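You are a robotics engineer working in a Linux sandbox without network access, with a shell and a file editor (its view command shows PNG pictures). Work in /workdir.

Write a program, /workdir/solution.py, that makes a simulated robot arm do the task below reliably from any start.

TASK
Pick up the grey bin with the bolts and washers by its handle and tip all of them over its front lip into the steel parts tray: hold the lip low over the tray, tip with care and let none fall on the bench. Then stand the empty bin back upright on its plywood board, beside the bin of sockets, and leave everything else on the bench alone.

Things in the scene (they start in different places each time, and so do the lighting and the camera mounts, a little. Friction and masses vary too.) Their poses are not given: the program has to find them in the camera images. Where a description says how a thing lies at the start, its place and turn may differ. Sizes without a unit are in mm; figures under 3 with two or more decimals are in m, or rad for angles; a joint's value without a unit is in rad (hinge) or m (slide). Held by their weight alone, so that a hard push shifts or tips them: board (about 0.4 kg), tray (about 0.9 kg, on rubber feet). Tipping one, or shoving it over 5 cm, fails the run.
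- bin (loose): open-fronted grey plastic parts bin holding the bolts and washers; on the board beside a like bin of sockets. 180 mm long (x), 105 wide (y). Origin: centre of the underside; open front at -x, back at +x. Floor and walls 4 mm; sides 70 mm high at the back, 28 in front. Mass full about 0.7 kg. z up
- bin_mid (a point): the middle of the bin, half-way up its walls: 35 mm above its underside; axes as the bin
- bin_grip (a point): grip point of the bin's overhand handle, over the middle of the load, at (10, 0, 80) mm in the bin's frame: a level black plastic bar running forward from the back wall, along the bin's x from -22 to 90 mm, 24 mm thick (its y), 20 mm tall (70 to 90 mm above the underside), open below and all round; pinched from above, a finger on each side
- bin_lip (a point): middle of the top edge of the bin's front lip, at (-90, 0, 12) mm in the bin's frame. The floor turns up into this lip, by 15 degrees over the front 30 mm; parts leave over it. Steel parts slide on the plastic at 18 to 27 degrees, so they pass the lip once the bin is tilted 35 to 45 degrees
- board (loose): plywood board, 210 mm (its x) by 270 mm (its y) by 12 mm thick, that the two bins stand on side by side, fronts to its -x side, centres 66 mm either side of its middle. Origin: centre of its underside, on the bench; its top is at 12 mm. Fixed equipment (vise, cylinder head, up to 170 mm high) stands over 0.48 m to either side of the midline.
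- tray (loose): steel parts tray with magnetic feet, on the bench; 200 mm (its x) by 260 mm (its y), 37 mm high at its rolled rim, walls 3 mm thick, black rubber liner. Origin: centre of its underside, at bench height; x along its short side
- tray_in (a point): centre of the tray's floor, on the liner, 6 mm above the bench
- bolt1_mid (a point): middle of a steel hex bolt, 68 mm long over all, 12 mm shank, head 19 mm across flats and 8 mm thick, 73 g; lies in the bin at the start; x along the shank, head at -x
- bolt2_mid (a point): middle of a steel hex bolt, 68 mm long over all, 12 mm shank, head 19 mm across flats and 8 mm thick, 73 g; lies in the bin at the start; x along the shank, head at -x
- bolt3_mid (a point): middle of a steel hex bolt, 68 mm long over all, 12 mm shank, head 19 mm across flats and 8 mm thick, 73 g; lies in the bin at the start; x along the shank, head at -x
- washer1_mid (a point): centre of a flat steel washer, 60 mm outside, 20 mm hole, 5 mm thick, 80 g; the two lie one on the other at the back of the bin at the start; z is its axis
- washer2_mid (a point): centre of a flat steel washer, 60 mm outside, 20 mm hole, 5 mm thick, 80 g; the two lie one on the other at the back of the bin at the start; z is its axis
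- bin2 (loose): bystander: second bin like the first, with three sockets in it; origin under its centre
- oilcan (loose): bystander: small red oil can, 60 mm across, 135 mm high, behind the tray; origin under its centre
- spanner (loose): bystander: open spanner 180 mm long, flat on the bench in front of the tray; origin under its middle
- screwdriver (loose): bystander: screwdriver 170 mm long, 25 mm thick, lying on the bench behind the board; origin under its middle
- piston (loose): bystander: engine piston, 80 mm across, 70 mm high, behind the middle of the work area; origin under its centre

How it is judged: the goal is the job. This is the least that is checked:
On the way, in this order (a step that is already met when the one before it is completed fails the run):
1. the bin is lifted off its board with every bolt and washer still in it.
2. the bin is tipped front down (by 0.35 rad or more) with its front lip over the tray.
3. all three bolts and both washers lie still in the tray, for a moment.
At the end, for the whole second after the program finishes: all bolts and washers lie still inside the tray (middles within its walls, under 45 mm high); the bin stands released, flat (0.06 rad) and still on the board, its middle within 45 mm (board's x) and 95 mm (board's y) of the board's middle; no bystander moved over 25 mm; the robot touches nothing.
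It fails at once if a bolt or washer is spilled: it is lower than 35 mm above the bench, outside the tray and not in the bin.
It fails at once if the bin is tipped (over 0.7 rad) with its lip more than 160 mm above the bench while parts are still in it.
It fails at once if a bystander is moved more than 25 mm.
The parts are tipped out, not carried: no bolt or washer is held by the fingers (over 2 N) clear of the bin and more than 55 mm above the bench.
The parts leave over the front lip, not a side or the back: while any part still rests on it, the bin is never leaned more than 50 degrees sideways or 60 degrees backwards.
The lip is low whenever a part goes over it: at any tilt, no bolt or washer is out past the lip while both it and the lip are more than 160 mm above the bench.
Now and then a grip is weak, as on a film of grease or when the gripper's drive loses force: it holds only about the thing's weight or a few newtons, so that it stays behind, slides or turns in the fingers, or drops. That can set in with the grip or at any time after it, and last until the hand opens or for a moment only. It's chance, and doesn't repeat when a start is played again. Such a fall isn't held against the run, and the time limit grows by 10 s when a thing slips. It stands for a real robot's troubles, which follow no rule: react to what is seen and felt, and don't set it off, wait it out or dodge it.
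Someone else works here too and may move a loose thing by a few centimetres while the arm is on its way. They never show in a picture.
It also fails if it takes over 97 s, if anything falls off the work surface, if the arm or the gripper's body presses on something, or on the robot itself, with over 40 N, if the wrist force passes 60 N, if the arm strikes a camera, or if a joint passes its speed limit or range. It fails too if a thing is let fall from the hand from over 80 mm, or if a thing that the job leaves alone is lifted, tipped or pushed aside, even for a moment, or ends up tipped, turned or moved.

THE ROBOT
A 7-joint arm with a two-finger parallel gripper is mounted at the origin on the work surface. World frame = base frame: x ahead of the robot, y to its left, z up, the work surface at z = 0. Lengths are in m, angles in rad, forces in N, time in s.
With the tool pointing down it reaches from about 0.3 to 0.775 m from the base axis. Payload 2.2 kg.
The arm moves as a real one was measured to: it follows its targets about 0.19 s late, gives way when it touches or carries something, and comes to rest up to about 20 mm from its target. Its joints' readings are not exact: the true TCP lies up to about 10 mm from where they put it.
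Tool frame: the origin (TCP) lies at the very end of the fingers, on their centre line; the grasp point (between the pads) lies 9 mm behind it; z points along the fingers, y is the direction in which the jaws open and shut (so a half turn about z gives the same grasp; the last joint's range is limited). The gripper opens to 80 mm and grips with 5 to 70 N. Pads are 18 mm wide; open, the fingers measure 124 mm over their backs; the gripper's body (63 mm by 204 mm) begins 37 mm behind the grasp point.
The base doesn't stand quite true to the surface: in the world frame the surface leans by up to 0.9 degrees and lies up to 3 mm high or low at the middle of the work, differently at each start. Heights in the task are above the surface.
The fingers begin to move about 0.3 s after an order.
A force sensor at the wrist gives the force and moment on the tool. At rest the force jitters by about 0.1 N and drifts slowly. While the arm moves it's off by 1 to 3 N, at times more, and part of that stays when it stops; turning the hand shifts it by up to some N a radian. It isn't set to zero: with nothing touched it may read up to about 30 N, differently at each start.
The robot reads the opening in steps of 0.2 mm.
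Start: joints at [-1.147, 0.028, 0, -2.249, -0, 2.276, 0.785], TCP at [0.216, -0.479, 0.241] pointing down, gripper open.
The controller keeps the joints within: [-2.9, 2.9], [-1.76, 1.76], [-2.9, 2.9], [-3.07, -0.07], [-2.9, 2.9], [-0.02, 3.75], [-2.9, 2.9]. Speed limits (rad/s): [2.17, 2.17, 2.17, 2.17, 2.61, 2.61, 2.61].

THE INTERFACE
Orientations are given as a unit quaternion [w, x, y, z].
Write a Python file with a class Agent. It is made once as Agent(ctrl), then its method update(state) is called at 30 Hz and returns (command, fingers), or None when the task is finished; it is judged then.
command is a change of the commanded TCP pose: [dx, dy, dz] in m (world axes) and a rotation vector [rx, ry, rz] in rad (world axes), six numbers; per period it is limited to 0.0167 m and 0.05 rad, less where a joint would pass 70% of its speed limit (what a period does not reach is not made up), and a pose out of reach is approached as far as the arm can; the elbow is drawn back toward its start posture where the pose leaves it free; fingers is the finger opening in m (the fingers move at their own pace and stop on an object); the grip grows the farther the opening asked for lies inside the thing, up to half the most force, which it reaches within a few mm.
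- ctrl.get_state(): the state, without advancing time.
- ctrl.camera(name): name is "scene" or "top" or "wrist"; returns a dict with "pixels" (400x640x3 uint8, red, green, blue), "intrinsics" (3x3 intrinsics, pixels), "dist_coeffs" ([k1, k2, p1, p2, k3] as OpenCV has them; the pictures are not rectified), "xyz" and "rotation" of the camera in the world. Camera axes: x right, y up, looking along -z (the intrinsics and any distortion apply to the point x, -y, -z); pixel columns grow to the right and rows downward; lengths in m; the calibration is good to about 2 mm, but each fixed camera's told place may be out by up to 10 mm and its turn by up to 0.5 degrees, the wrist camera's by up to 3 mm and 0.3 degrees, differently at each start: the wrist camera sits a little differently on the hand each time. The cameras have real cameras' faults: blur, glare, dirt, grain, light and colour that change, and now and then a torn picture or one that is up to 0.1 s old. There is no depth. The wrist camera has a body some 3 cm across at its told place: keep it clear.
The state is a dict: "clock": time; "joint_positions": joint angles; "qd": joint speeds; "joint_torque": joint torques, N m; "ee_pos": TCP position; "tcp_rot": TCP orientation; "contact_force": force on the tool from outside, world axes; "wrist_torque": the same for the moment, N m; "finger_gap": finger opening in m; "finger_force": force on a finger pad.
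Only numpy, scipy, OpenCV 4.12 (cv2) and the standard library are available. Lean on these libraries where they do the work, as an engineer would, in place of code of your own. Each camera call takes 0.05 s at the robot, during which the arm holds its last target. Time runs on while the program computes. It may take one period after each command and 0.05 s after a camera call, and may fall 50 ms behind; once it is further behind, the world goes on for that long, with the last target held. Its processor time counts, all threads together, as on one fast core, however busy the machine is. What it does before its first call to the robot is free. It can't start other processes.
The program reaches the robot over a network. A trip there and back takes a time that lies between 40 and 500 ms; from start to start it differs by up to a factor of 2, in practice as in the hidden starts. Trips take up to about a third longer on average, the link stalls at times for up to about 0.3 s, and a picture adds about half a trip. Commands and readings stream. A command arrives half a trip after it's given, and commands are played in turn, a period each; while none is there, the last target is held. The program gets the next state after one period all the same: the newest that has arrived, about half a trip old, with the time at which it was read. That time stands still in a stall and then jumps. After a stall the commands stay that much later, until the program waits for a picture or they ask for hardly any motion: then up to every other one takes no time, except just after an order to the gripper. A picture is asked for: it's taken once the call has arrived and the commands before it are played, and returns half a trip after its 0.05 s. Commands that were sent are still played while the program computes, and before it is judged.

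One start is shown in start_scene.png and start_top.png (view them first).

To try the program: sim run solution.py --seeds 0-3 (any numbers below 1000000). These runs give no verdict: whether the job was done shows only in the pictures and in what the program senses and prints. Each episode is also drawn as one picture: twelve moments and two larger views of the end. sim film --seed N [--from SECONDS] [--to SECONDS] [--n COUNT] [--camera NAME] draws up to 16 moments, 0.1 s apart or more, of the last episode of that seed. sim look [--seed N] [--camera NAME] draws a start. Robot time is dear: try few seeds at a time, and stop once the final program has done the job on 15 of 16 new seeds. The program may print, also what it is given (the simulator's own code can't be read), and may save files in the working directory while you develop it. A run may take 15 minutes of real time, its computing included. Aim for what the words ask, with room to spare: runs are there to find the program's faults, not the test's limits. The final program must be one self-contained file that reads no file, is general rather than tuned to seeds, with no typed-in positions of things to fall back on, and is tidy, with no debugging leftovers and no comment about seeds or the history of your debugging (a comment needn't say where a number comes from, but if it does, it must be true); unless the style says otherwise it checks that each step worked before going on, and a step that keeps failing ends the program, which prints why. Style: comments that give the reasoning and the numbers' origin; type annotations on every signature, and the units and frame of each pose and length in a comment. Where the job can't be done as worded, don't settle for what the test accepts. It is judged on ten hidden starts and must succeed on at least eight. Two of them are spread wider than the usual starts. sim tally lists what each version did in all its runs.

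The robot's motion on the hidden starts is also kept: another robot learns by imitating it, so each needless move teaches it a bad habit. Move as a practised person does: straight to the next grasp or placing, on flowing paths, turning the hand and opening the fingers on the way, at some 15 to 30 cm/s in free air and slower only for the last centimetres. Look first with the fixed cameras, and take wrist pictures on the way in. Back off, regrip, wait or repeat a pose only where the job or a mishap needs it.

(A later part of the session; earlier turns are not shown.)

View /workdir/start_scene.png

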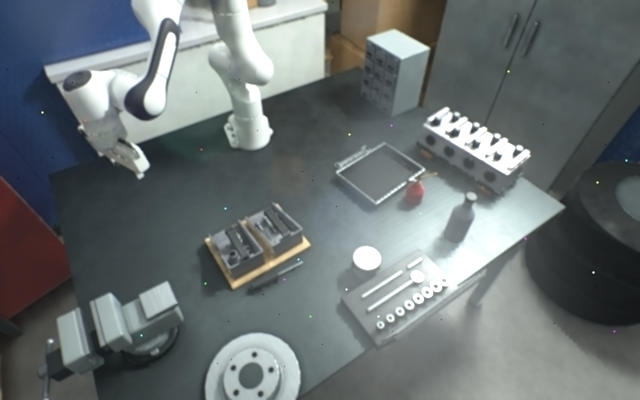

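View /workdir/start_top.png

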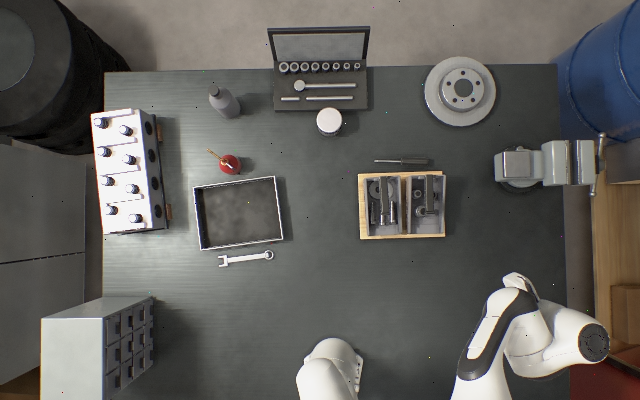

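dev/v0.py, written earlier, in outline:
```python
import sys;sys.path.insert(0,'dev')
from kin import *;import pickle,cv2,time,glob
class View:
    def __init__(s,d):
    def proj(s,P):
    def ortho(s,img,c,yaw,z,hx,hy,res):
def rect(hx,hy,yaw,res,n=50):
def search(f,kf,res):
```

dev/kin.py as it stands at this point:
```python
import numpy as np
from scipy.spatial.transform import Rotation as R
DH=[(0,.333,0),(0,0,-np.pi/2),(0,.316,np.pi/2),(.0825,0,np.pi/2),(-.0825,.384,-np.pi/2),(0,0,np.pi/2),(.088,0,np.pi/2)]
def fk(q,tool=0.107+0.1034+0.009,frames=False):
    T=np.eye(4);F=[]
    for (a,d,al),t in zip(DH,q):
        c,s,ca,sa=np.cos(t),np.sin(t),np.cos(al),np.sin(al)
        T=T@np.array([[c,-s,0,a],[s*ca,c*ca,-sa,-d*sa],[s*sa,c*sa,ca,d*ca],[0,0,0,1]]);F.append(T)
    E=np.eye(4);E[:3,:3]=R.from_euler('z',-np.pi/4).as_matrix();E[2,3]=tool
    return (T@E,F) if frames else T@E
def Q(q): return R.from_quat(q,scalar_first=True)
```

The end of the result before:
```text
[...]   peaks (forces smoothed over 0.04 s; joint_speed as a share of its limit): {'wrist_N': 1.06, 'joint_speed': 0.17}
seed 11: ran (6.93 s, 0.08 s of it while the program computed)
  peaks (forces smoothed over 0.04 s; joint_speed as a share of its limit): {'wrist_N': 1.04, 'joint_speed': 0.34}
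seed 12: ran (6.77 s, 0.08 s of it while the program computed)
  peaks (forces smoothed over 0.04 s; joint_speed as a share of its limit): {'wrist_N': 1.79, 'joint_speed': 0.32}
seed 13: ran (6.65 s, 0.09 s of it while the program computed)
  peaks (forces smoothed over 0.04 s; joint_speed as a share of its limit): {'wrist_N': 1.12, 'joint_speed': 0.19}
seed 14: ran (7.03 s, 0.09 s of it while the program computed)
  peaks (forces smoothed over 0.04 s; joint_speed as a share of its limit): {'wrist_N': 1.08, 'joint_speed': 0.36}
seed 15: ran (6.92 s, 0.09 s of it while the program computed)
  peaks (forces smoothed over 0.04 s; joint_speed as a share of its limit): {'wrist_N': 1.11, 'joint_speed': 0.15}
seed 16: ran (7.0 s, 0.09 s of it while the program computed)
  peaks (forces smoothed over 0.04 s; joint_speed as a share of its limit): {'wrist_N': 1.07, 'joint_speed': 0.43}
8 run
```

```bash
cd /workdir; cat > dev/a1.py <<'E'
import sys;sys.path.insert(0,'dev')
from v0 import *
np.set_printoptions(precision=3,suppress=True,linewidth=170)
I=[];J=[]
for n,f in enumerate(sorted(glob.glob('data/w*.pkl'))):
    d=pickle.load(open(f,'rb'));L=d['log']
    I.append(d['pics'][2][1]['pixels'][...,::-1]);J.append(d['pics'][3][1]['pixels'][...,::-1])
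    for i in (list(range(0,len(L),5)) if n in(0,) else [])+[len(L)-1]:
        s,p,r=L[i];print('%.2f'%s['clock'],p,(s['ee_pos']-p)*1e3,(Q(s['tcp_rot'])*R.from_quat(r).inv()).as_rotvec(),s['contact_force'],s['joint_positions'] if i==len(L)-1 else '')
    for k,c,s in d['pics'][2:]:
        Rt=Q(s['tcp_rot']);print('   pic %.2f'%s['clock'],1e3*Rt.inv().apply(c['xyz']-s['ee_pos']),c['xyz'])
cv2.imwrite('m.png',np.vstack([np.hstack(I[i:i+2]) for i in range(0,8,2)]))
cv2.imwrite('m2.png',np.vstack([np.hstack(J[i:i+2]) for i in range(0,8,2)]))
E
python3 dev/a1.py
```

View /workdir/m.png

View /workdir/m2.png

```text
0.00 [ 0.216 -0.478  0.238] [-0.006 -0.012  0.   ] [ 0.  0. -0.] [-3.515 -2.353 -5.041] 
0.58 [ 0.217 -0.476  0.238] [-1.135 -2.286  0.048] [ 0.     0.    -0.004] [-3.615 -2.405 -5.   ] 
0.72 [ 0.222 -0.465  0.237] [ -6.332 -12.807   0.281] [ 0.     0.    -0.022] [-3.644 -2.461 -5.121] 
0.92 [ 0.233 -0.443  0.237] [-16.128 -34.78    0.6  ] [ 0.001  0.    -0.058] [-3.777 -2.485 -4.957] 
1.08 [ 0.252 -0.406  0.236] [-27.805 -64.594  -1.627] [ 0.008  0.004 -0.105] [-4.734 -3.346 -4.926] 
1.24 [ 0.277 -0.355  0.235] [-39.819 -95.721  -4.084] [ 0.018  0.012 -0.152] [-4.34  -3.303 -6.155] 
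1.42 [ 0.308 -0.292  0.233] [ -48.148 -120.628   -3.895] [ 0.021  0.019 -0.184] [-4.198 -2.602 -5.626] 
1.57 [ 0.343 -0.22   0.232] [ -55.904 -142.473   -2.238] [ 0.023  0.021 -0.214] [-3.156 -4.012 -5.251] 
1.75 [ 0.381 -0.143  0.23 ] [ -58.153 -149.089   -0.281] [ 0.024  0.022 -0.229] [-2.932 -3.928 -5.813] 
1.92 [ 0.42  -0.066  0.228] [ -61.081 -149.728    1.669] [ 0.019  0.023 -0.238] [-2.697 -2.11  -4.637] 
2.08 [0.456 0.009 0.227] [ -64.975 -145.475    3.635] [ 0.007  0.02  -0.234] [-2.775 -0.326 -5.106] 
2.25 [0.489 0.076 0.225] [ -71.809 -137.347    4.555] [-0.01   0.009 -0.219] [-2.873 -0.294 -3.743] 
2.41 [0.517 0.131 0.224] [ -73.23  -124.36     8.232] [-0.014 -0.003 -0.2  ] [-2.2    0.008 -4.043] 
2.58 [0.538 0.174 0.223] [ -63.065 -100.081   10.857] [-0.019 -0.015 -0.154] [-3.049 -1.343 -3.73 ] 
2.75 [0.552 0.202 0.222] [-48.084 -75.065   9.185] [-0.01  -0.027 -0.108] [-3.172 -0.951 -4.128] 
2.92 [0.559 0.217 0.222] [-32.656 -47.916   4.701] [ 0.005 -0.026 -0.061] [-2.994  0.771 -4.859] 
3.08 [0.562 0.222 0.222] [-19.298 -24.982   0.912] [ 0.014 -0.019 -0.022] [-4.514 -1.376 -4.998] 
3.45 [0.562 0.223 0.222] [-5.071 -6.27  -2.374] [ 0.017 -0.013  0.004] [-4.06  -1.049 -5.301] 
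3.62 [0.562 0.223 0.21 ] [-4.321 -6.288  9.678] [ 0.015 -0.014  0.004] [-4.129 -1.117 -5.053] 
3.78 [0.562 0.223 0.182] [-3.873 -7.561 36.404] [ 0.011 -0.014  0.002] [-3.949 -1.304 -4.981] 
3.95 [0.562 0.223 0.154] [-5.148 -8.493 55.419] [ 0.003 -0.002  0.002] [-4.083 -1.425 -4.58 ] 
4.12 [0.562 0.223 0.142] [-4.423 -7.815 43.416] [0.005 0.005 0.006] [-4.41  -0.71  -4.739] 
4.48 [0.562 0.223 0.142] [-4.602 -7.962 -3.941] [0.007 0.019 0.009] [-3.998 -0.859 -5.978] 
4.64 [0.562 0.223 0.142] [-4.664 -7.204 -4.241] [0.007 0.018 0.011] [-3.923 -0.908 -4.917] 
4.82 [0.562 0.223 0.142] [-4.243 -7.79  -4.973] [0.003 0.016 0.011] [-3.825 -1.147 -4.983] 
4.98 [0.562 0.223 0.142] [-3.907 -8.331 -5.921] [-0.003  0.013  0.012] [-3.94  -1.283 -4.975] [ 0.093  0.415  0.283 -2.025 -0.165  2.404  1.19 ]
4.98 [0.562 0.223 0.142] [-3.907 -8.331 -5.921] [-0.003  0.013  0.012] [-3.94  -1.283 -4.975] [ 0.093  0.415  0.283 -2.025 -0.165  2.404  1.19 ]
   pic 3.42 [ 65.469 -22.837 -91.66 ] [0.619 0.242 0.312]
   pic 4.40 [  67.082  -24.553 -100.13 ] [0.625 0.243 0.241]
   pic 5.21 [ 67.387 -24.34  -91.228] [0.625 0.244 0.226]
5.33 [0.562 0.233 0.142] [ -5.12  -10.522  -5.44 ] [-0.     0.014  0.008] [ 4.602  3.379 -2.003] [ 0.099  0.418  0.29  -2.019 -0.166  2.402  1.087]
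   pic 3.68 [ 65.069 -22.907 -91.725] [0.614 0.257 0.312]
   pic 4.78 [  67.071  -24.584 -102.69 ] [0.619 0.258 0.241]
   pic 5.65 [ 67.367 -24.31  -91.27 ] [0.619 0.259 0.226]
5.32 [0.508 0.358 0.142] [-17.117 -49.728  -5.051] [-0.006  0.014  0.014] [5.091 0.259 4.058] [ 0.227  0.375  0.339 -2.094 -0.183  2.426  1.427]
   pic 3.68 [ 65.185 -21.783 -91.902] [0.553 0.333 0.312]
   pic 4.74 [  67.041  -24.43  -102.038] [0.558 0.336 0.242]
   pic 5.63 [ 67.375 -24.421 -91.086] [0.558 0.337 0.226]
5.16 [ 0.528 -0.18   0.142] [-1.192  1.128 -4.355] [ 0.016  0.009 -0.002] [ 2.243 10.834  6.824] [-0.507  0.3    0.176 -2.187 -0.063  2.468  0.65 ]
   pic 3.57 [ 66.588 -23.853 -91.285] [ 0.594 -0.165  0.313]
   pic 4.60 [  67.214  -24.653 -101.586] [ 0.597 -0.167  0.242]
   pic 5.72 [ 67.398 -24.141 -91.38 ] [ 0.598 -0.167  0.228]
5.26 [ 0.572 -0.238  0.142] [-0.789  1.131 -4.906] [ 0.013  0.008 -0.015] [-2.29  -1.605  3.331] [-0.539  0.453  0.151 -1.943 -0.082  2.377  0.487]
   pic 3.62 [ 66.391 -24.326 -91.486] [ 0.637 -0.215  0.313]
   pic 4.67 [  67.255  -24.704 -101.507] [ 0.64  -0.217  0.241]
   pic 5.56 [ 67.449 -24.334 -91.37 ] [ 0.64  -0.217  0.227]
5.30 [0.538 0.173 0.142] [-1.625 -2.143 -5.305] [0.002 0.016 0.013] [-4.394  3.688 -3.864] [ 0.014  0.328  0.295 -2.16  -0.139  2.455  1.234]
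   pic 3.48 [ 65.991 -23.103 -91.507] [0.601 0.191 0.312]
   pic 4.73 [  67.112  -24.468 -101.65 ] [0.606 0.192 0.242]
   pic 5.56 [ 67.371 -24.307 -91.359] [0.606 0.192 0.226]
5.06 [ 0.504 -0.362  0.142] [-0.176  1.714 -4.849] [ 0.019  0.004 -0.015] [-0.822 14.02   4.225] [-0.742  0.454  0.124 -1.939 -0.059  2.374  0.003]
   pic 3.48 [ 66.696 -24.269 -91.323] [ 0.562 -0.323  0.313]
   pic 4.49 [  67.405  -24.759 -100.913] [ 0.565 -0.326  0.242]
   pic 5.30 [ 67.44  -24.334 -91.305] [ 0.565 -0.325  0.228]
5.17 [0.51  0.125 0.142] [-2.052 -1.794 -4.547] [0.004 0.017 0.013] [ 2.831  8.559 -2.056] [-0.062  0.228  0.294 -2.306 -0.098  2.507  1.197]
   pic 3.59 [ 66.159 -22.561 -91.76 ] [0.574 0.139 0.313]
   pic 4.61 [ 67.175 -24.548 -99.74 ] [0.579 0.139 0.24 ]
   pic 5.42 [ 67.399 -24.369 -91.368] [0.579 0.14  0.227]
```

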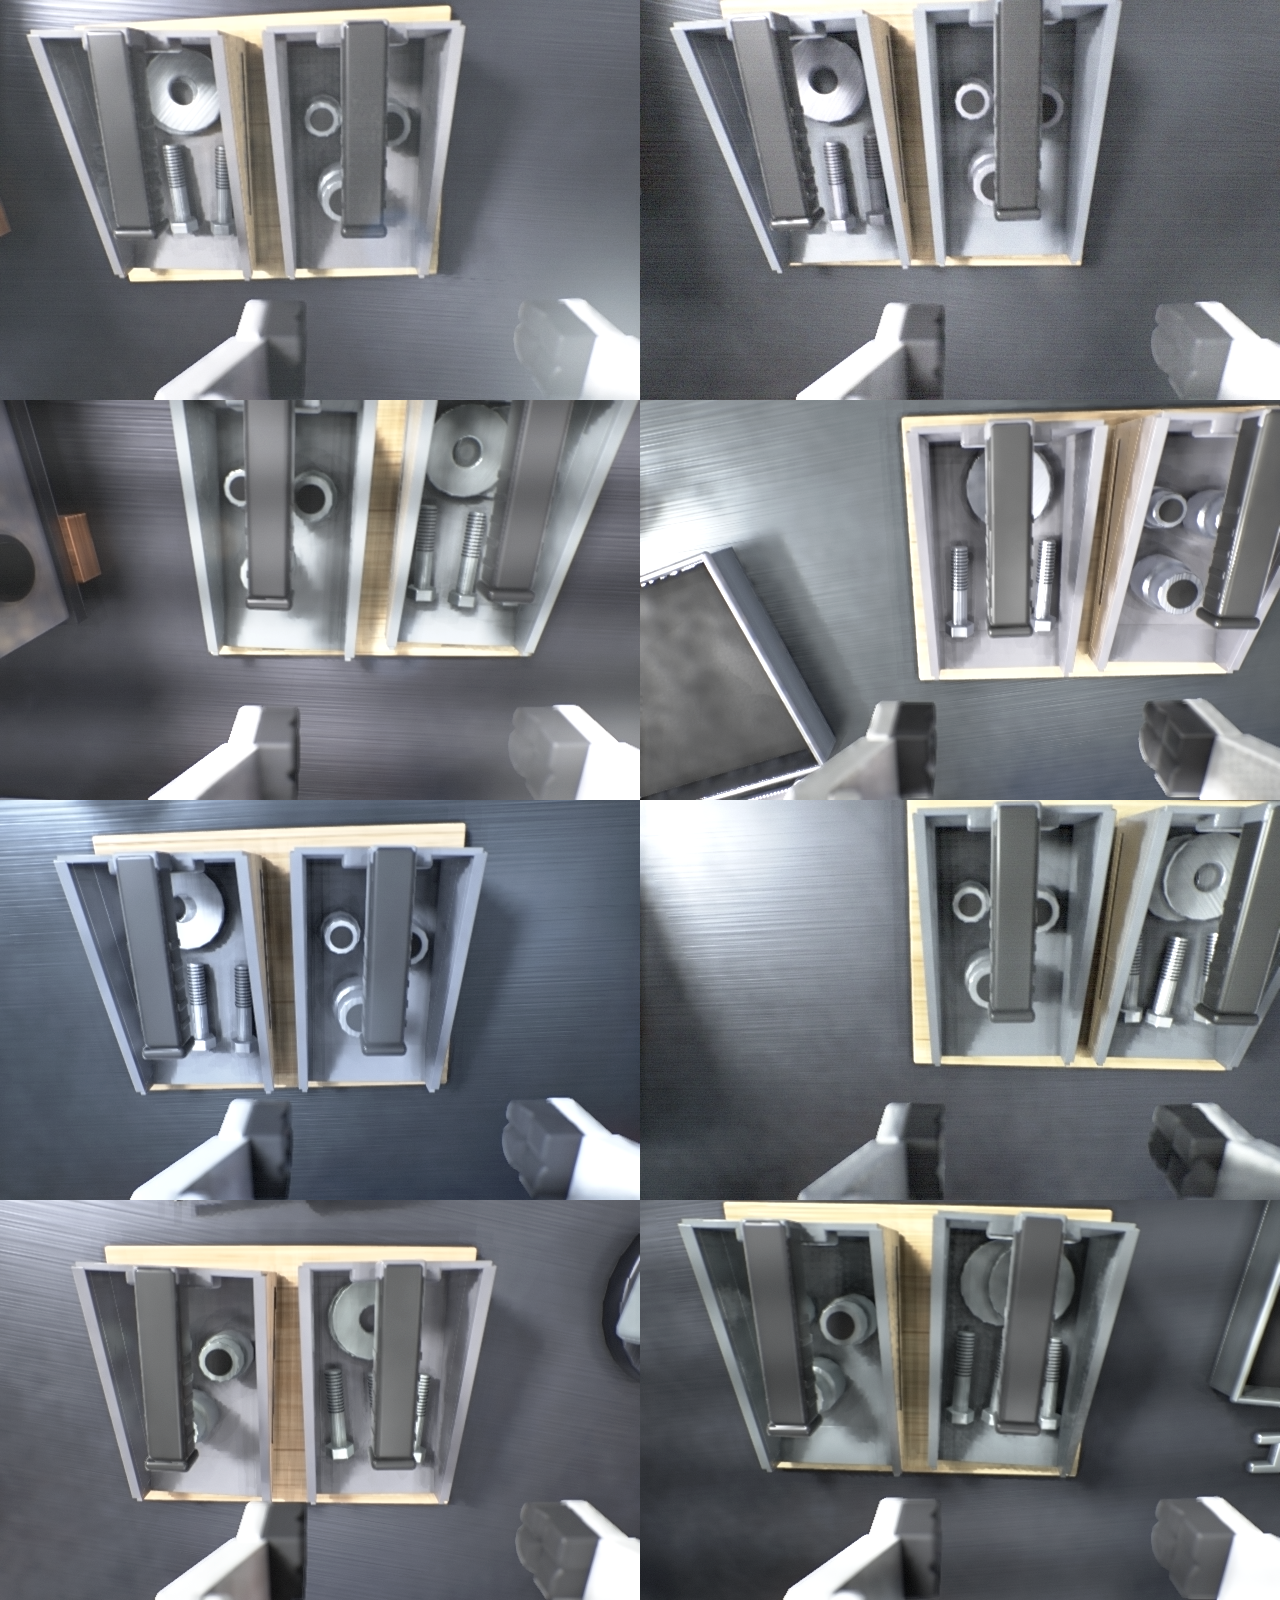

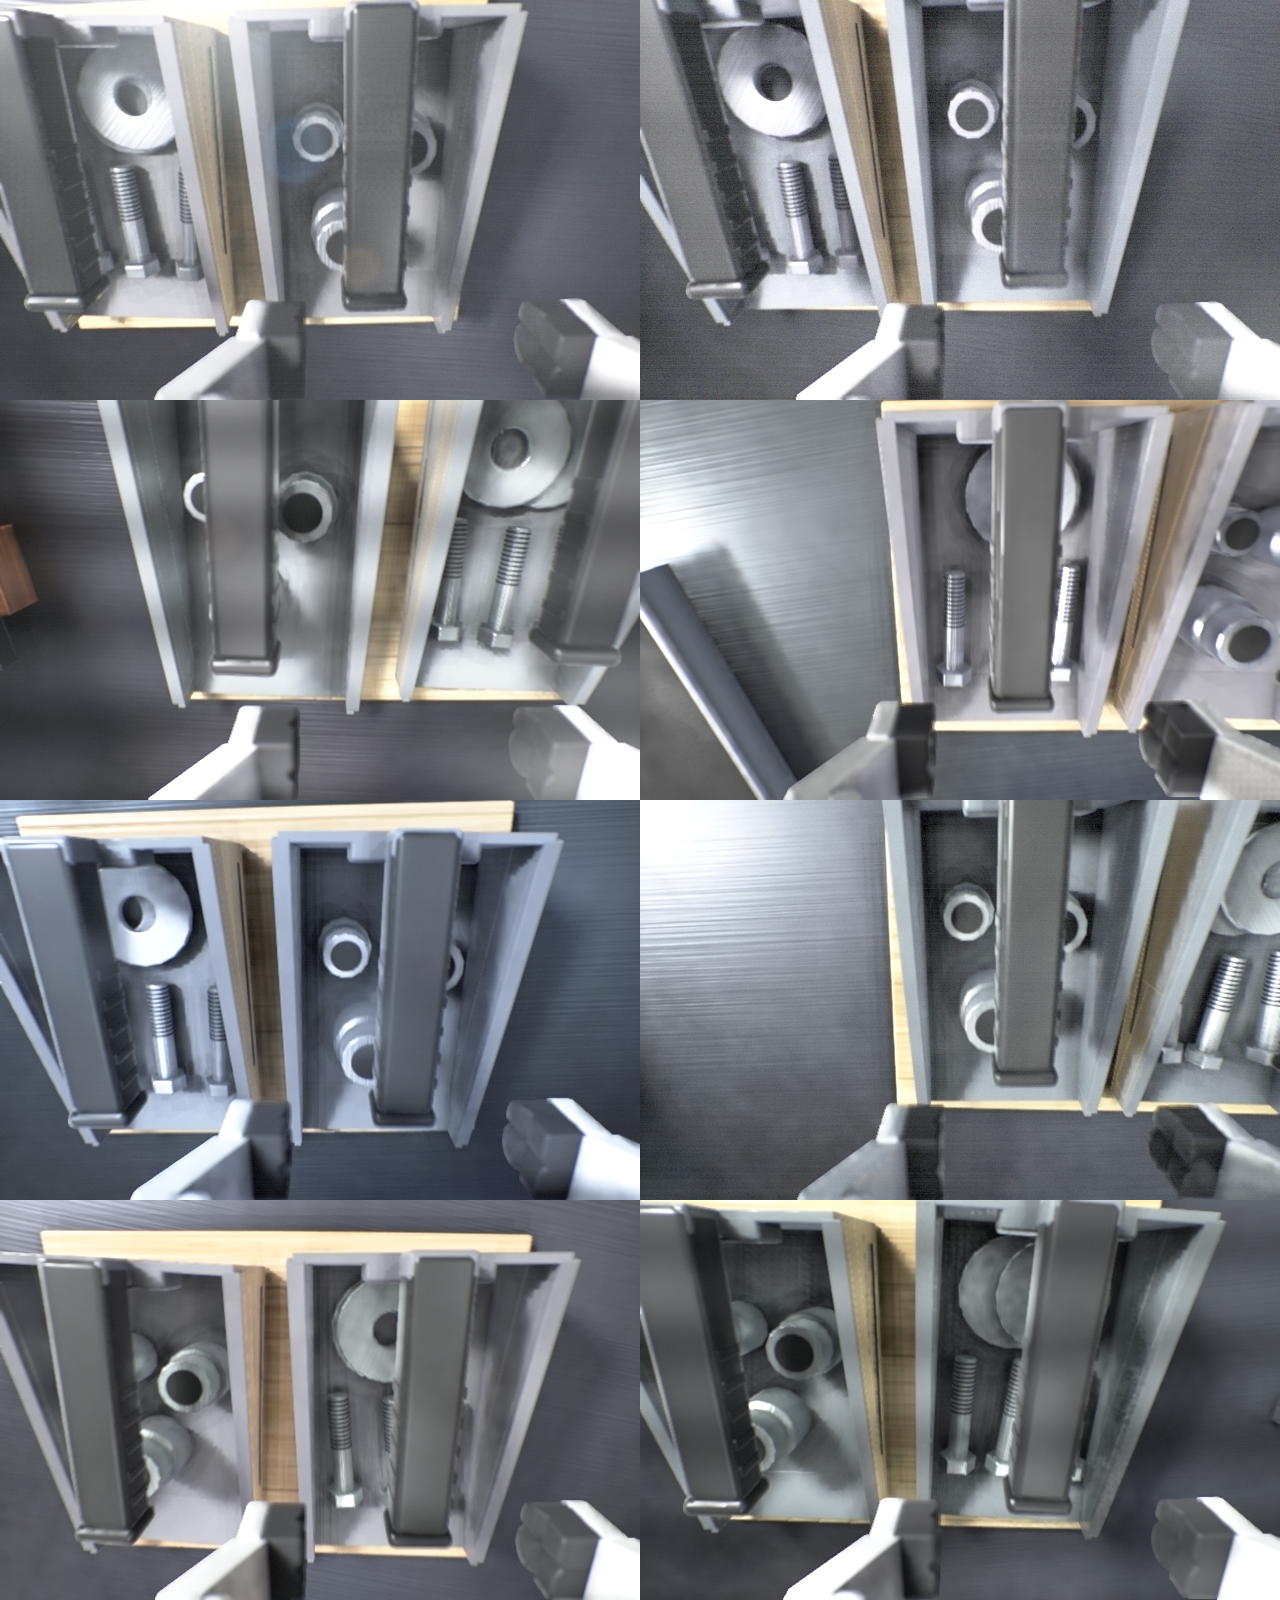

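```bash
cd /workdir; cat > dev/a2.py <<'E'
import sys;sys.path.insert(0,'dev')
from v0 import *
F=sorted(glob.glob('data/w*.pkl'))
a=pickle.load(open(F[4],'rb'))['pics'][4][1]['pixels'];b=pickle.load(open(F[3],'rb'))['pics'][2][1]['pixels']
cv2.imwrite('m.png',np.vstack([cv2.resize(i[:350,:,::-1],None,fx=2.5,fy=2.5,interpolation=cv2.INTER_CUBIC) for i in (a,b)]))
E
python3 dev/a2.py
```

View /workdir/m.png

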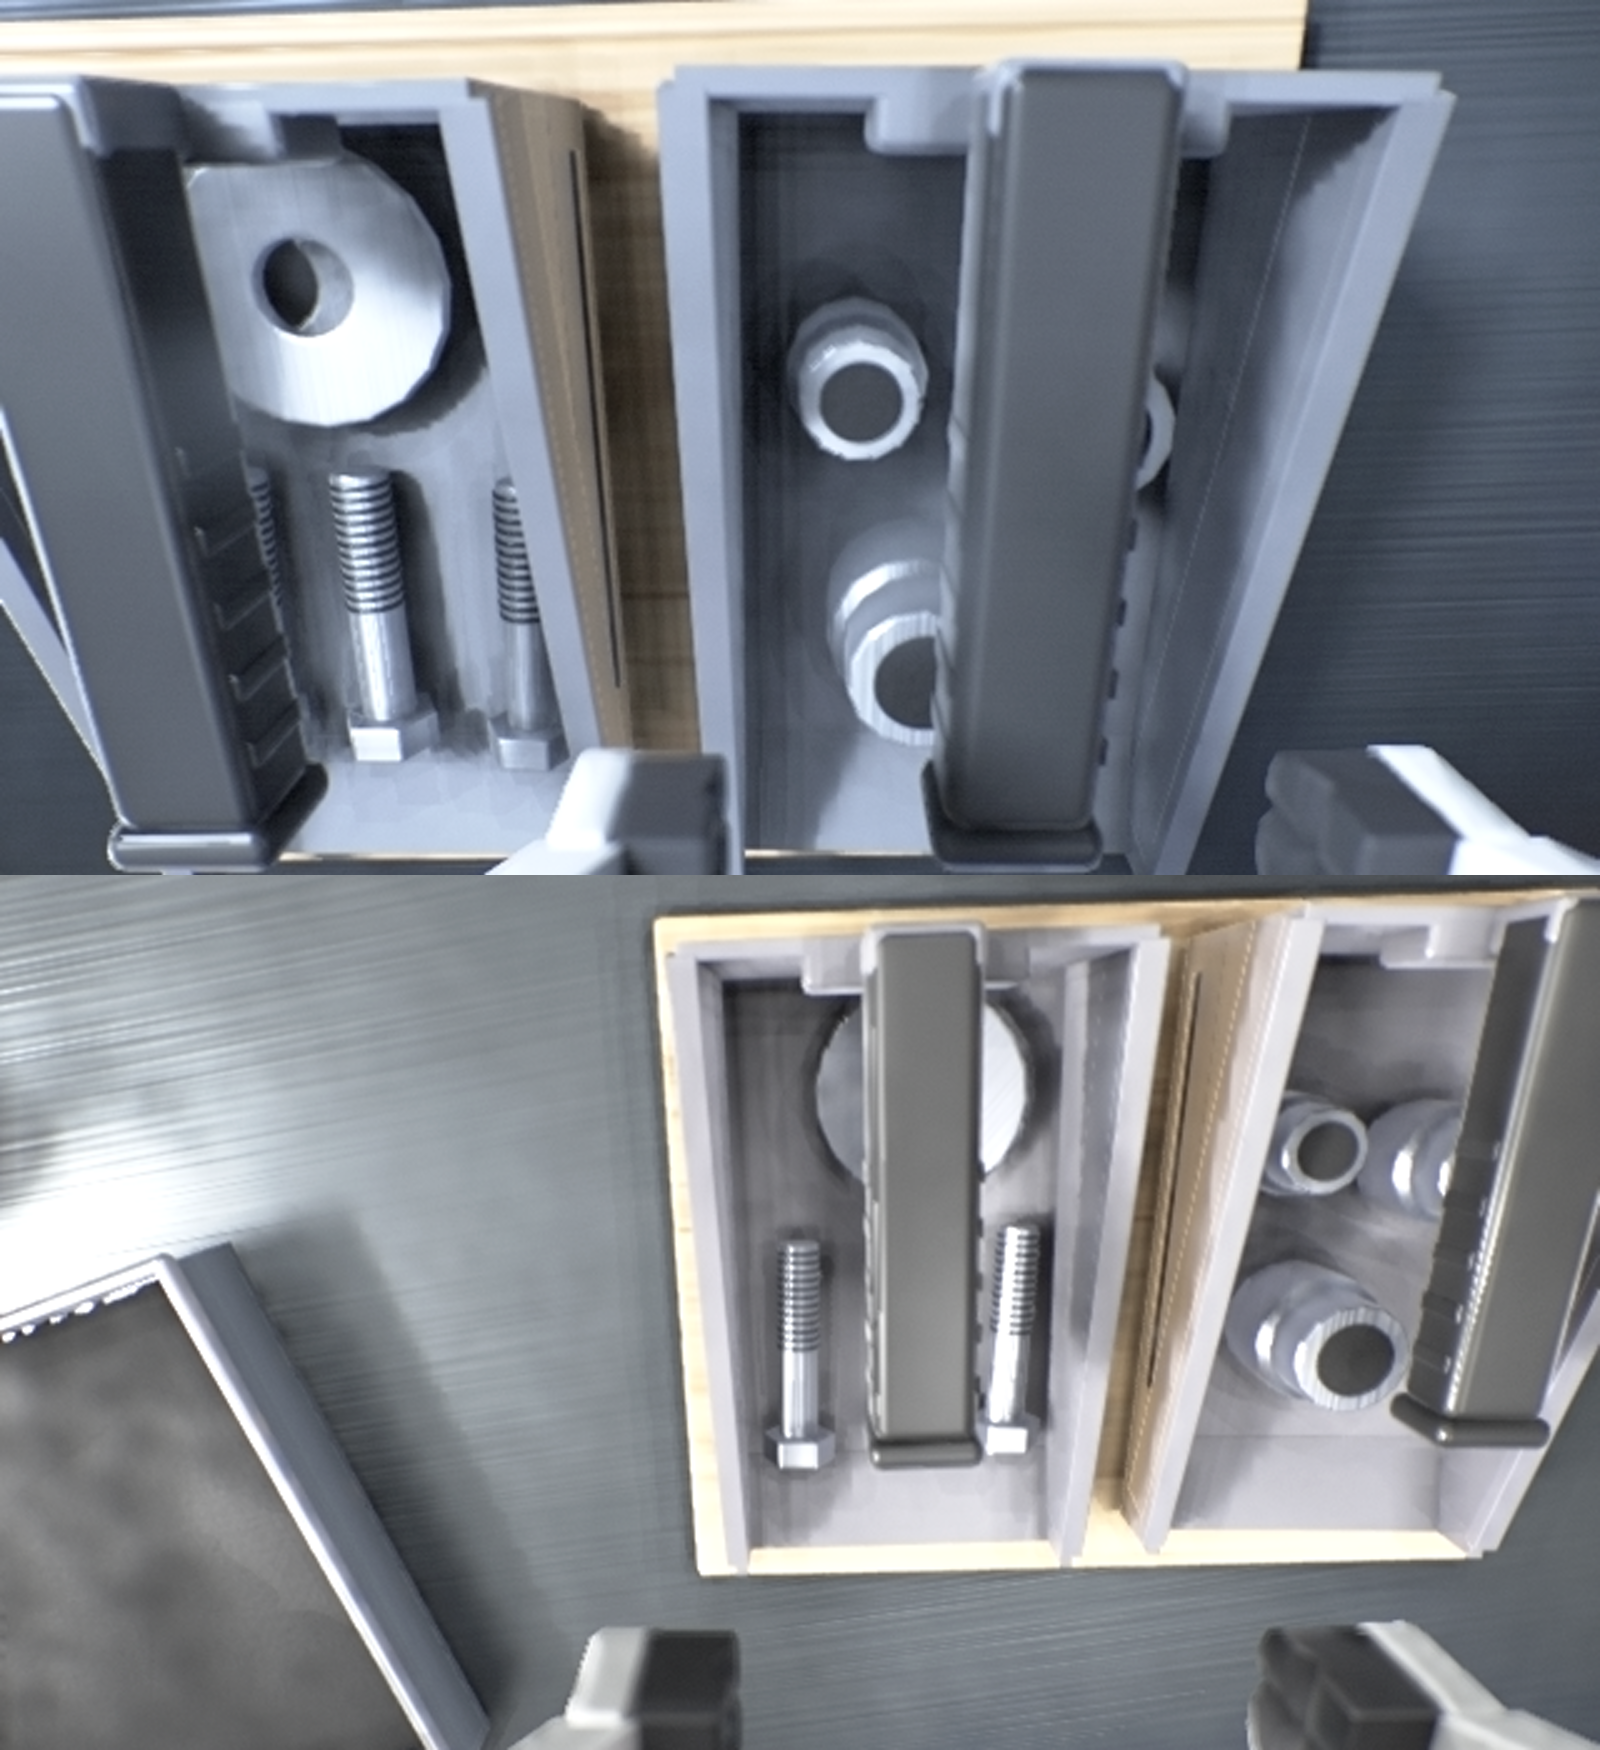

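```bash
cd /workdir; cat > dev/ik2.py <<'E'
import sys;sys.path.insert(0,'dev')
from kin import *
np.set_printoptions(precision=2,suppress=True,linewidth=170)
q0=np.array([-1.147,0.028,0,-2.249,0,2.276,0.785])
lo=np.array([-2.9,-1.76,-2.9,-3.07,-2.9,-.02,-2.9]);hi=np.array([2.9,1.76,2.9,-.07,2.9,3.75,2.9])
def go(q,p,r,n,NS,L):
    T=fk(q);p0=T[:3,3];r0=R.from_matrix(T[:3,:3]);w=(r*r0.inv()).as_rotvec()
    for i in range(1,n+1):
        T,F=fk(q,frames=True)
        J=np.array([np.r_[np.cross(f[:3,2],T[:3,3]-f[:3,3]),f[:3,2]] for f in F]).T
        e=np.r_[p0+(p-p0)*i/n-T[:3,3],R.from_matrix((R.from_rotvec(w*i/n)*r0).as_matrix()@T[:3,:3].T).as_rotvec()]
        Ji=np.linalg.pinv(J);dq=Ji@e+(np.eye(7)-Ji@J)@(q0-q)*NS;q=q+dq;L.append(np.r_[np.minimum(q-lo,hi-q),abs(dq).max()*30])
    return q,F
D=R.from_euler('x',np.pi)
if __name__=='__main__':
 for NS in (0,.003,.01,.03):
  q,_=go(q0,np.array([.562,.223,.22]),R.from_euler('z',.06)*D,84,NS,[]);q,_=go(q,np.array([.557,.215,.137]),R.from_euler('z',.07)*D,66,NS,[]);print(NS,q)
 NS=float(sys.argv[1])
 for x,y in [(.36,.1),(.36,.33),(.42,.3),(.5,.2),(.62,.33),(.62,.1),(.36,-.1),(.36,-.33),(.5,-.2),(.62,-.33),(.62,-.1)]:
  s=np.sign(y);qa,_=go(q0,np.array([.52,-s*.22,.2]),D,120,NS,[])
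  for a in (45,60,75,90):
    yaw=-s*np.radians(a);L=[];q=qa
    for th,n in ((0,70),(20,20),(40,30),(58,30)):
        Rb=R.from_euler('ZY',[yaw,-np.radians(th)]);p=np.array([x,y,max(.05,.14-th*.0025)])+Rb.apply([.1,0,.071-.012])+R.from_euler('z',yaw).apply([.02,0,0])
        q,F=go(q,p,Rb*D,n,NS,L)
    L=np.array(L);print(x,y,a,'rel',round(a+np.degrees(np.arctan2(abs(y),x))),q,'marg %.2f j%d v %.2f'%(L[:,:7].min(),L[:,:7].min(0).argmin()+1,L[:,7].max()),F[5][:3,3])
E
python3 dev/ik2.py .003
```

```text
0 [-0.26  0.49  0.65 -2.03 -0.42  2.38  1.36]
0.003 [-0.23  0.47  0.62 -2.03 -0.39  2.39  1.35]
0.01 [-0.17  0.46  0.56 -2.03 -0.35  2.39  1.32]
0.03 [-0.12  0.44  0.51 -2.03 -0.32  2.4   1.29]
0.36 0.1 45 rel 61 [-0.79 -0.95  1.59 -2.94 -0.29  2.93  2.66] marg 0.13 j4 v 0.92 [0.2  0.14 0.31]
0.36 0.1 60 rel 76 [-0.84 -0.87  1.61 -2.81 -0.25  2.61  2.75] marg 0.15 j7 v 0.79 [0.22 0.18 0.31]
0.36 0.1 75 rel 91 [-0.94 -0.82  1.67 -2.67 -0.17  2.34  2.83] marg 0.07 j7 v 0.70 [0.25 0.21 0.32]
0.36 0.1 90 rel 106 [-1.08 -0.79  1.74 -2.54 -0.09  2.1   2.9 ] marg -0.00 j7 v 0.69 [0.28 0.24 0.32]
0.36 0.33 45 rel 88 [ 0.31  0.37  0.74 -2.25 -1.22  1.71  3.38] marg -0.48 j7 v 0.91 [0.24 0.38 0.35]
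0.36 0.33 60 rel 103 [ 0.31  0.49  0.76 -2.1  -1.08  1.53  3.48] marg -0.58 j7 v 1.00 [0.27 0.41 0.35]
0.36 0.33 75 rel 118 [ 0.29  0.6   0.78 -1.95 -0.95  1.36  3.6 ] marg -0.70 j7 v 1.35 [0.3  0.43 0.35]
0.36 0.33 90 rel 133 [-1.25 -0.93  2.04 -1.88  0.07  1.61  2.99] marg -0.14 j7 v 1.40 [0.29 0.46 0.33]
0.42 0.3 45 rel 81 [ 0.34  0.35  0.56 -2.23 -1.28  1.83  3.31] marg -0.41 j7 v 0.83 [0.3  0.35 0.34]
0.42 0.3 60 rel 96 [ 0.34  0.45  0.59 -2.08 -1.12  1.63  3.38] marg -0.48 j7 v 0.90 [0.32 0.38 0.35]
0.42 0.3 75 rel 111 [ 0.33  0.56  0.61 -1.92 -0.98  1.46  3.48] marg -0.58 j7 v 1.01 [0.35 0.4  0.35]
0.42 0.3 90 rel 126 [ 0.3   0.66  0.64 -1.77 -0.85  1.31  3.6 ] marg -0.70 j7 v 1.08 [0.39 0.42 0.35]
0.5 0.2 45 rel 67 [ 0.26  0.3   0.35 -2.28 -1.44  2.05  3.25] marg -0.35 j7 v 0.89 [0.37 0.25 0.34]
0.5 0.2 60 rel 82 [ 0.26  0.38  0.39 -2.15 -1.24  1.85  3.28] marg -0.38 j7 v 0.79 [0.39 0.28 0.34]
0.5 0.2 75 rel 97 [ 0.26  0.48  0.42 -2.   -1.07  1.65  3.34] marg -0.44 j7 v 0.84 [0.42 0.3  0.35]
0.5 0.2 90 rel 112 [ 0.24  0.58  0.44 -1.83 -0.93  1.48  3.43] marg -0.53 j7 v 0.95 [0.46 0.32 0.35]
0.62 0.33 45 rel 73 [ 0.7   0.69 -0.04 -1.62 -1.18  2.03  2.97] marg -0.07 j7 v 0.98 [0.47 0.37 0.33]
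0.62 0.33 60 rel 88 [ 0.7   0.8  -0.   -1.41 -1.02  1.78  3.  ] marg -0.10 j7 v 0.84 [0.49 0.41 0.33]
0.62 0.33 75 rel 103 [ 0.7   0.96  0.01 -1.12 -0.88  1.51  3.02] marg -0.13 j7 v 0.94 [0.52 0.44 0.33]
0.62 0.33 90 rel 118 [ 0.71  1.3  -0.02 -0.51 -0.77  1.16  2.98] marg -0.25 j7 v 2.35 [0.55 0.46 0.33]
0.62 0.1 45 rel 54 [ 0.38  0.42 -0.09 -2.06 -1.54  2.32  3.12] marg -0.22 j7 v 0.73 [0.48 0.15 0.33]
0.62 0.1 60 rel 69 [ 0.37  0.49 -0.02 -1.96 -1.3   2.1   3.1 ] marg -0.20 j7 v 0.69 [0.5  0.18 0.33]
0.62 0.1 75 rel 84 [ 0.36  0.57  0.03 -1.81 -1.1   1.88  3.12] marg -0.22 j7 v 0.76 [0.53 0.21 0.34]
0.62 0.1 90 rel 99 [ 0.34  0.68  0.06 -1.62 -0.94  1.66  3.17] marg -0.27 j7 v 0.85 [0.56 0.23 0.34]
0.36 -0.1 45 rel 61 [-0.59 -0.12  0.02 -2.81  1.49  2.16 -1.82] marg 0.26 j4 v 1.18 [ 0.24 -0.15  0.35]
0.36 -0.1 60 rel 76 [-0.58 -0.04 -0.04 -2.71  1.22  2.02 -1.83] marg 0.32 j4 v 0.98 [ 0.26 -0.18  0.35]
0.36 -0.1 75 rel 91 [-0.55  0.05 -0.08 -2.59  0.99  1.89 -1.86] marg 0.31 j4 v 0.94 [ 0.29 -0.2   0.35]
0.36 -0.1 90 rel 106 [-0.5   0.13 -0.1  -2.47  0.8   1.77 -1.91] marg 0.26 j4 v 1.09 [ 0.32 -0.22  0.35]
0.36 -0.33 45 rel 88 [-1.29  0.28  0.28 -2.28  1.01  1.96 -1.71] marg 0.63 j4 v 0.90 [ 0.24 -0.38  0.34]
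0.36 -0.33 60 rel 103 [-1.2   0.36  0.2  -2.14  0.81  1.79 -1.75] marg 0.56 j4 v 1.03 [ 0.26 -0.41  0.34]
0.36 -0.33 75 rel 118 [-1.11  0.44  0.13 -1.99  0.65  1.63 -1.82] marg 0.49 j4 v 1.17 [ 0.29 -0.43  0.35]
0.36 -0.33 90 rel 133 [-1.01  0.52  0.07 -1.85  0.5   1.48 -1.92] marg 0.41 j4 v 1.32 [ 0.32 -0.45  0.35]
0.5 -0.2 45 rel 67 [-1.85  0.88  1.3  -2.38  0.46  2.74 -1.15] marg 0.69 j4 v 0.78 [ 0.34 -0.24  0.31]
0.5 -0.2 60 rel 82 [-1.63  0.66  1.07 -2.22  0.62  2.33 -1.38] marg 0.81 j4 v 0.74 [ 0.37 -0.28  0.33]
0.5 -0.2 75 rel 97 [-1.39  0.6   0.83 -2.05  0.57  2.03 -1.48] marg 0.80 j4 v 0.86 [ 0.4  -0.31  0.33]
0.5 -0.2 90 rel 112 [-1.2   0.63  0.65 -1.88  0.47  1.78 -1.57] marg 0.71 j4 v 1.00 [ 0.44 -0.33  0.34]
0.62 -0.33 45 rel 73 [-1.5   1.11  1.09 -1.7   0.15  2.44 -0.9 ] marg 0.65 j2 v 0.98 [ 0.45 -0.38  0.29]
0.62 -0.33 60 rel 88 [-1.38  1.11  0.99 -1.48  0.17  2.08 -1.04] marg 0.65 j2 v 0.84 [ 0.47 -0.42  0.3 ]
0.62 -0.33 75 rel 103 [-1.21  1.17  0.89 -1.17  0.14  1.72 -1.16] marg 0.59 j2 v 0.94 [ 0.5  -0.45  0.31]
0.62 -0.33 90 rel 118 [-0.94  1.37  0.8  -0.58  0.08  1.26 -1.26] marg 0.39 j2 v 1.94 [ 0.54 -0.47  0.32]
0.62 -0.1 45 rel 54 [-1.47  1.16  1.23 -2.19 -0.2   2.97 -0.51] marg 0.60 j2 v 0.79 [ 0.44 -0.16  0.26]
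0.62 -0.1 60 rel 69 [-1.45  1.13  1.23 -2.06 -0.03  2.64 -0.79] marg 0.63 j2 v 0.62 [ 0.46 -0.2   0.28]
0.62 -0.1 75 rel 84 [-1.35  1.08  1.16 -1.89  0.07  2.31 -0.98] marg 0.68 j2 v 0.71 [ 0.5  -0.22  0.3 ]
0.62 -0.1 90 rel 99 [-1.21  1.06  1.06 -1.68  0.09  1.99 -1.13] marg 0.70 j2 v 0.82 [ 0.54 -0.24  0.31]
```

```bash
cd /workdir; cat > dev/ik3.py <<'E'
import sys;sys.path.insert(0,'dev')
from ik2 import *
import pickle,glob
F=sorted(glob.glob('data/w*.pkl'))
Ls=[pickle.load(open(f,'rb'))['log'] for f in F]
for s,p,r in Ls[0][::10]: print('%.2f'%s['clock'],s['joint_positions'])
def sim(L,g,W):
    q=q0.copy()
    for s,p,r in L:
        T,F=fk(q,frames=True)
        J=np.array([np.r_[np.cross(f[:3,2],T[:3,3]-f[:3,3]),f[:3,2]] for f in F]).T
        e=np.r_[p-T[:3,3],R.from_matrix(R.from_quat(r).as_matrix()@T[:3,:3].T).as_rotvec()]
        Ji=np.linalg.pinv(J);q=q+Ji@e+(np.eye(7)-Ji@J)@((q0-q)*W)*g
    return q-L[-1][0]['joint_positions']
for W in ([1]*7,[0,1,1,1,1,1,1],[0,0,1,0,0,0,0],[0,1,1,1,1,1,0]):
  for g in (.01,.03,.06,.1,.3):
    print(W,g,np.array([sim(L,g,np.array(W))[2] for L in Ls]))
E
python3 dev/ik3.py
```

```text
0.00 [-1.15  0.03  0.   -2.25 -0.    2.28  0.79]
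0.72 [-1.15  0.03  0.   -2.25 -0.    2.28  0.79]
1.08 [-1.14  0.03  0.01 -2.26  0.    2.28  0.79]
1.42 [-1.08 -0.04  0.07 -2.36  0.    2.28  0.79]
1.75 [-0.92 -0.19  0.18 -2.53  0.06  2.3   0.8 ]
2.08 [-0.68 -0.28  0.34 -2.6   0.13  2.31  0.89]
2.41 [-0.47 -0.21  0.49 -2.53  0.12  2.33  1.01]
2.75 [-0.3   0.02  0.56 -2.3  -0.04  2.33  1.15]
3.08 [-0.17  0.22  0.53 -2.09 -0.14  2.3   1.19]
3.62 [-0.07  0.28  0.46 -2.01 -0.15  2.27  1.19]
3.95 [-0.03  0.29  0.41 -2.01 -0.15  2.28  1.19]
4.48 [ 0.06  0.41  0.32 -2.03 -0.17  2.4   1.19]
4.82 [ 0.08  0.41  0.3  -2.03 -0.17  2.4   1.19]
[1, 1, 1, 1, 1, 1, 1] 0.01 [0.29 0.29 0.27 0.19 0.18 0.3  0.17 0.32]
[1, 1, 1, 1, 1, 1, 1] 0.03 [0.23 0.23 0.18 0.19 0.17 0.24 0.18 0.28]
[1, 1, 1, 1, 1, 1, 1] 0.06 [0.21 0.21 0.15 0.19 0.17 0.22 0.19 0.26]
[1, 1, 1, 1, 1, 1, 1] 0.1 [0.2  0.21 0.15 0.19 0.17 0.22 0.19 0.26]
[1, 1, 1, 1, 1, 1, 1] 0.3 [0.2  0.21 0.15 0.19 0.17 0.21 0.19 0.26]
[0, 1, 1, 1, 1, 1, 1] 0.01 [0.1  0.09 0.07 0.07 0.08 0.11 0.1  0.13]
[0, 1, 1, 1, 1, 1, 1] 0.03 [-0.18 -0.17 -0.26 -0.06 -0.02 -0.17  0.07 -0.14]
[0, 1, 1, 1, 1, 1, 1] 0.06 [-0.31 -0.3  -0.42 -0.12 -0.06 -0.32  0.06 -0.29]
[0, 1, 1, 1, 1, 1, 1] 0.1 [-0.35 -0.33 -0.47 -0.13 -0.07 -0.37  0.07 -0.35]
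[0, 1, 1, 1, 1, 1, 1] 0.3 [-0.36 -0.34 -0.48 -0.13 -0.06 -0.38  0.07 -0.37]
[0, 0, 1, 0, 0, 0, 0] 0.01 [0.18 0.17 0.21 0.08 0.08 0.17 0.06 0.16]
[0, 0, 1, 0, 0, 0, 0] 0.03 [-0.06 -0.07 -0.07 -0.06 -0.04 -0.08 -0.04 -0.08]
[0, 0, 1, 0, 0, 0, 0] 0.06 [-0.21 -0.22 -0.25 -0.14 -0.12 -0.23 -0.09 -0.23]
[0, 0, 1, 0, 0, 0, 0] 0.1 [-0.27 -0.27 -0.32 -0.17 -0.14 -0.28 -0.12 -0.28]
[0, 0, 1, 0, 0, 0, 0] 0.3 [-0.28 -0.29 -0.34 -0.18 -0.15 -0.29 -0.12 -0.29]
[0, 1, 1, 1, 1, 1, 0] 0.01 [0.13 0.12 0.13 0.06 0.05 0.13 0.04 0.14]
[0, 1, 1, 1, 1, 1, 0] 0.03 [-0.12 -0.13 -0.16 -0.07 -0.07 -0.11 -0.06 -0.1 ]
[0, 1, 1, 1, 1, 1, 0] 0.06 [-0.24 -0.25 -0.3  -0.15 -0.13 -0.25 -0.11 -0.24]
[0, 1, 1, 1, 1, 1, 0] 0.1 [-0.28 -0.28 -0.33 -0.17 -0.15 -0.29 -0.12 -0.28]
[0, 1, 1, 1, 1, 1, 0] 0.3 [-0.28 -0.29 -0.34 -0.18 -0.15 -0.29 -0.12 -0.29]
```

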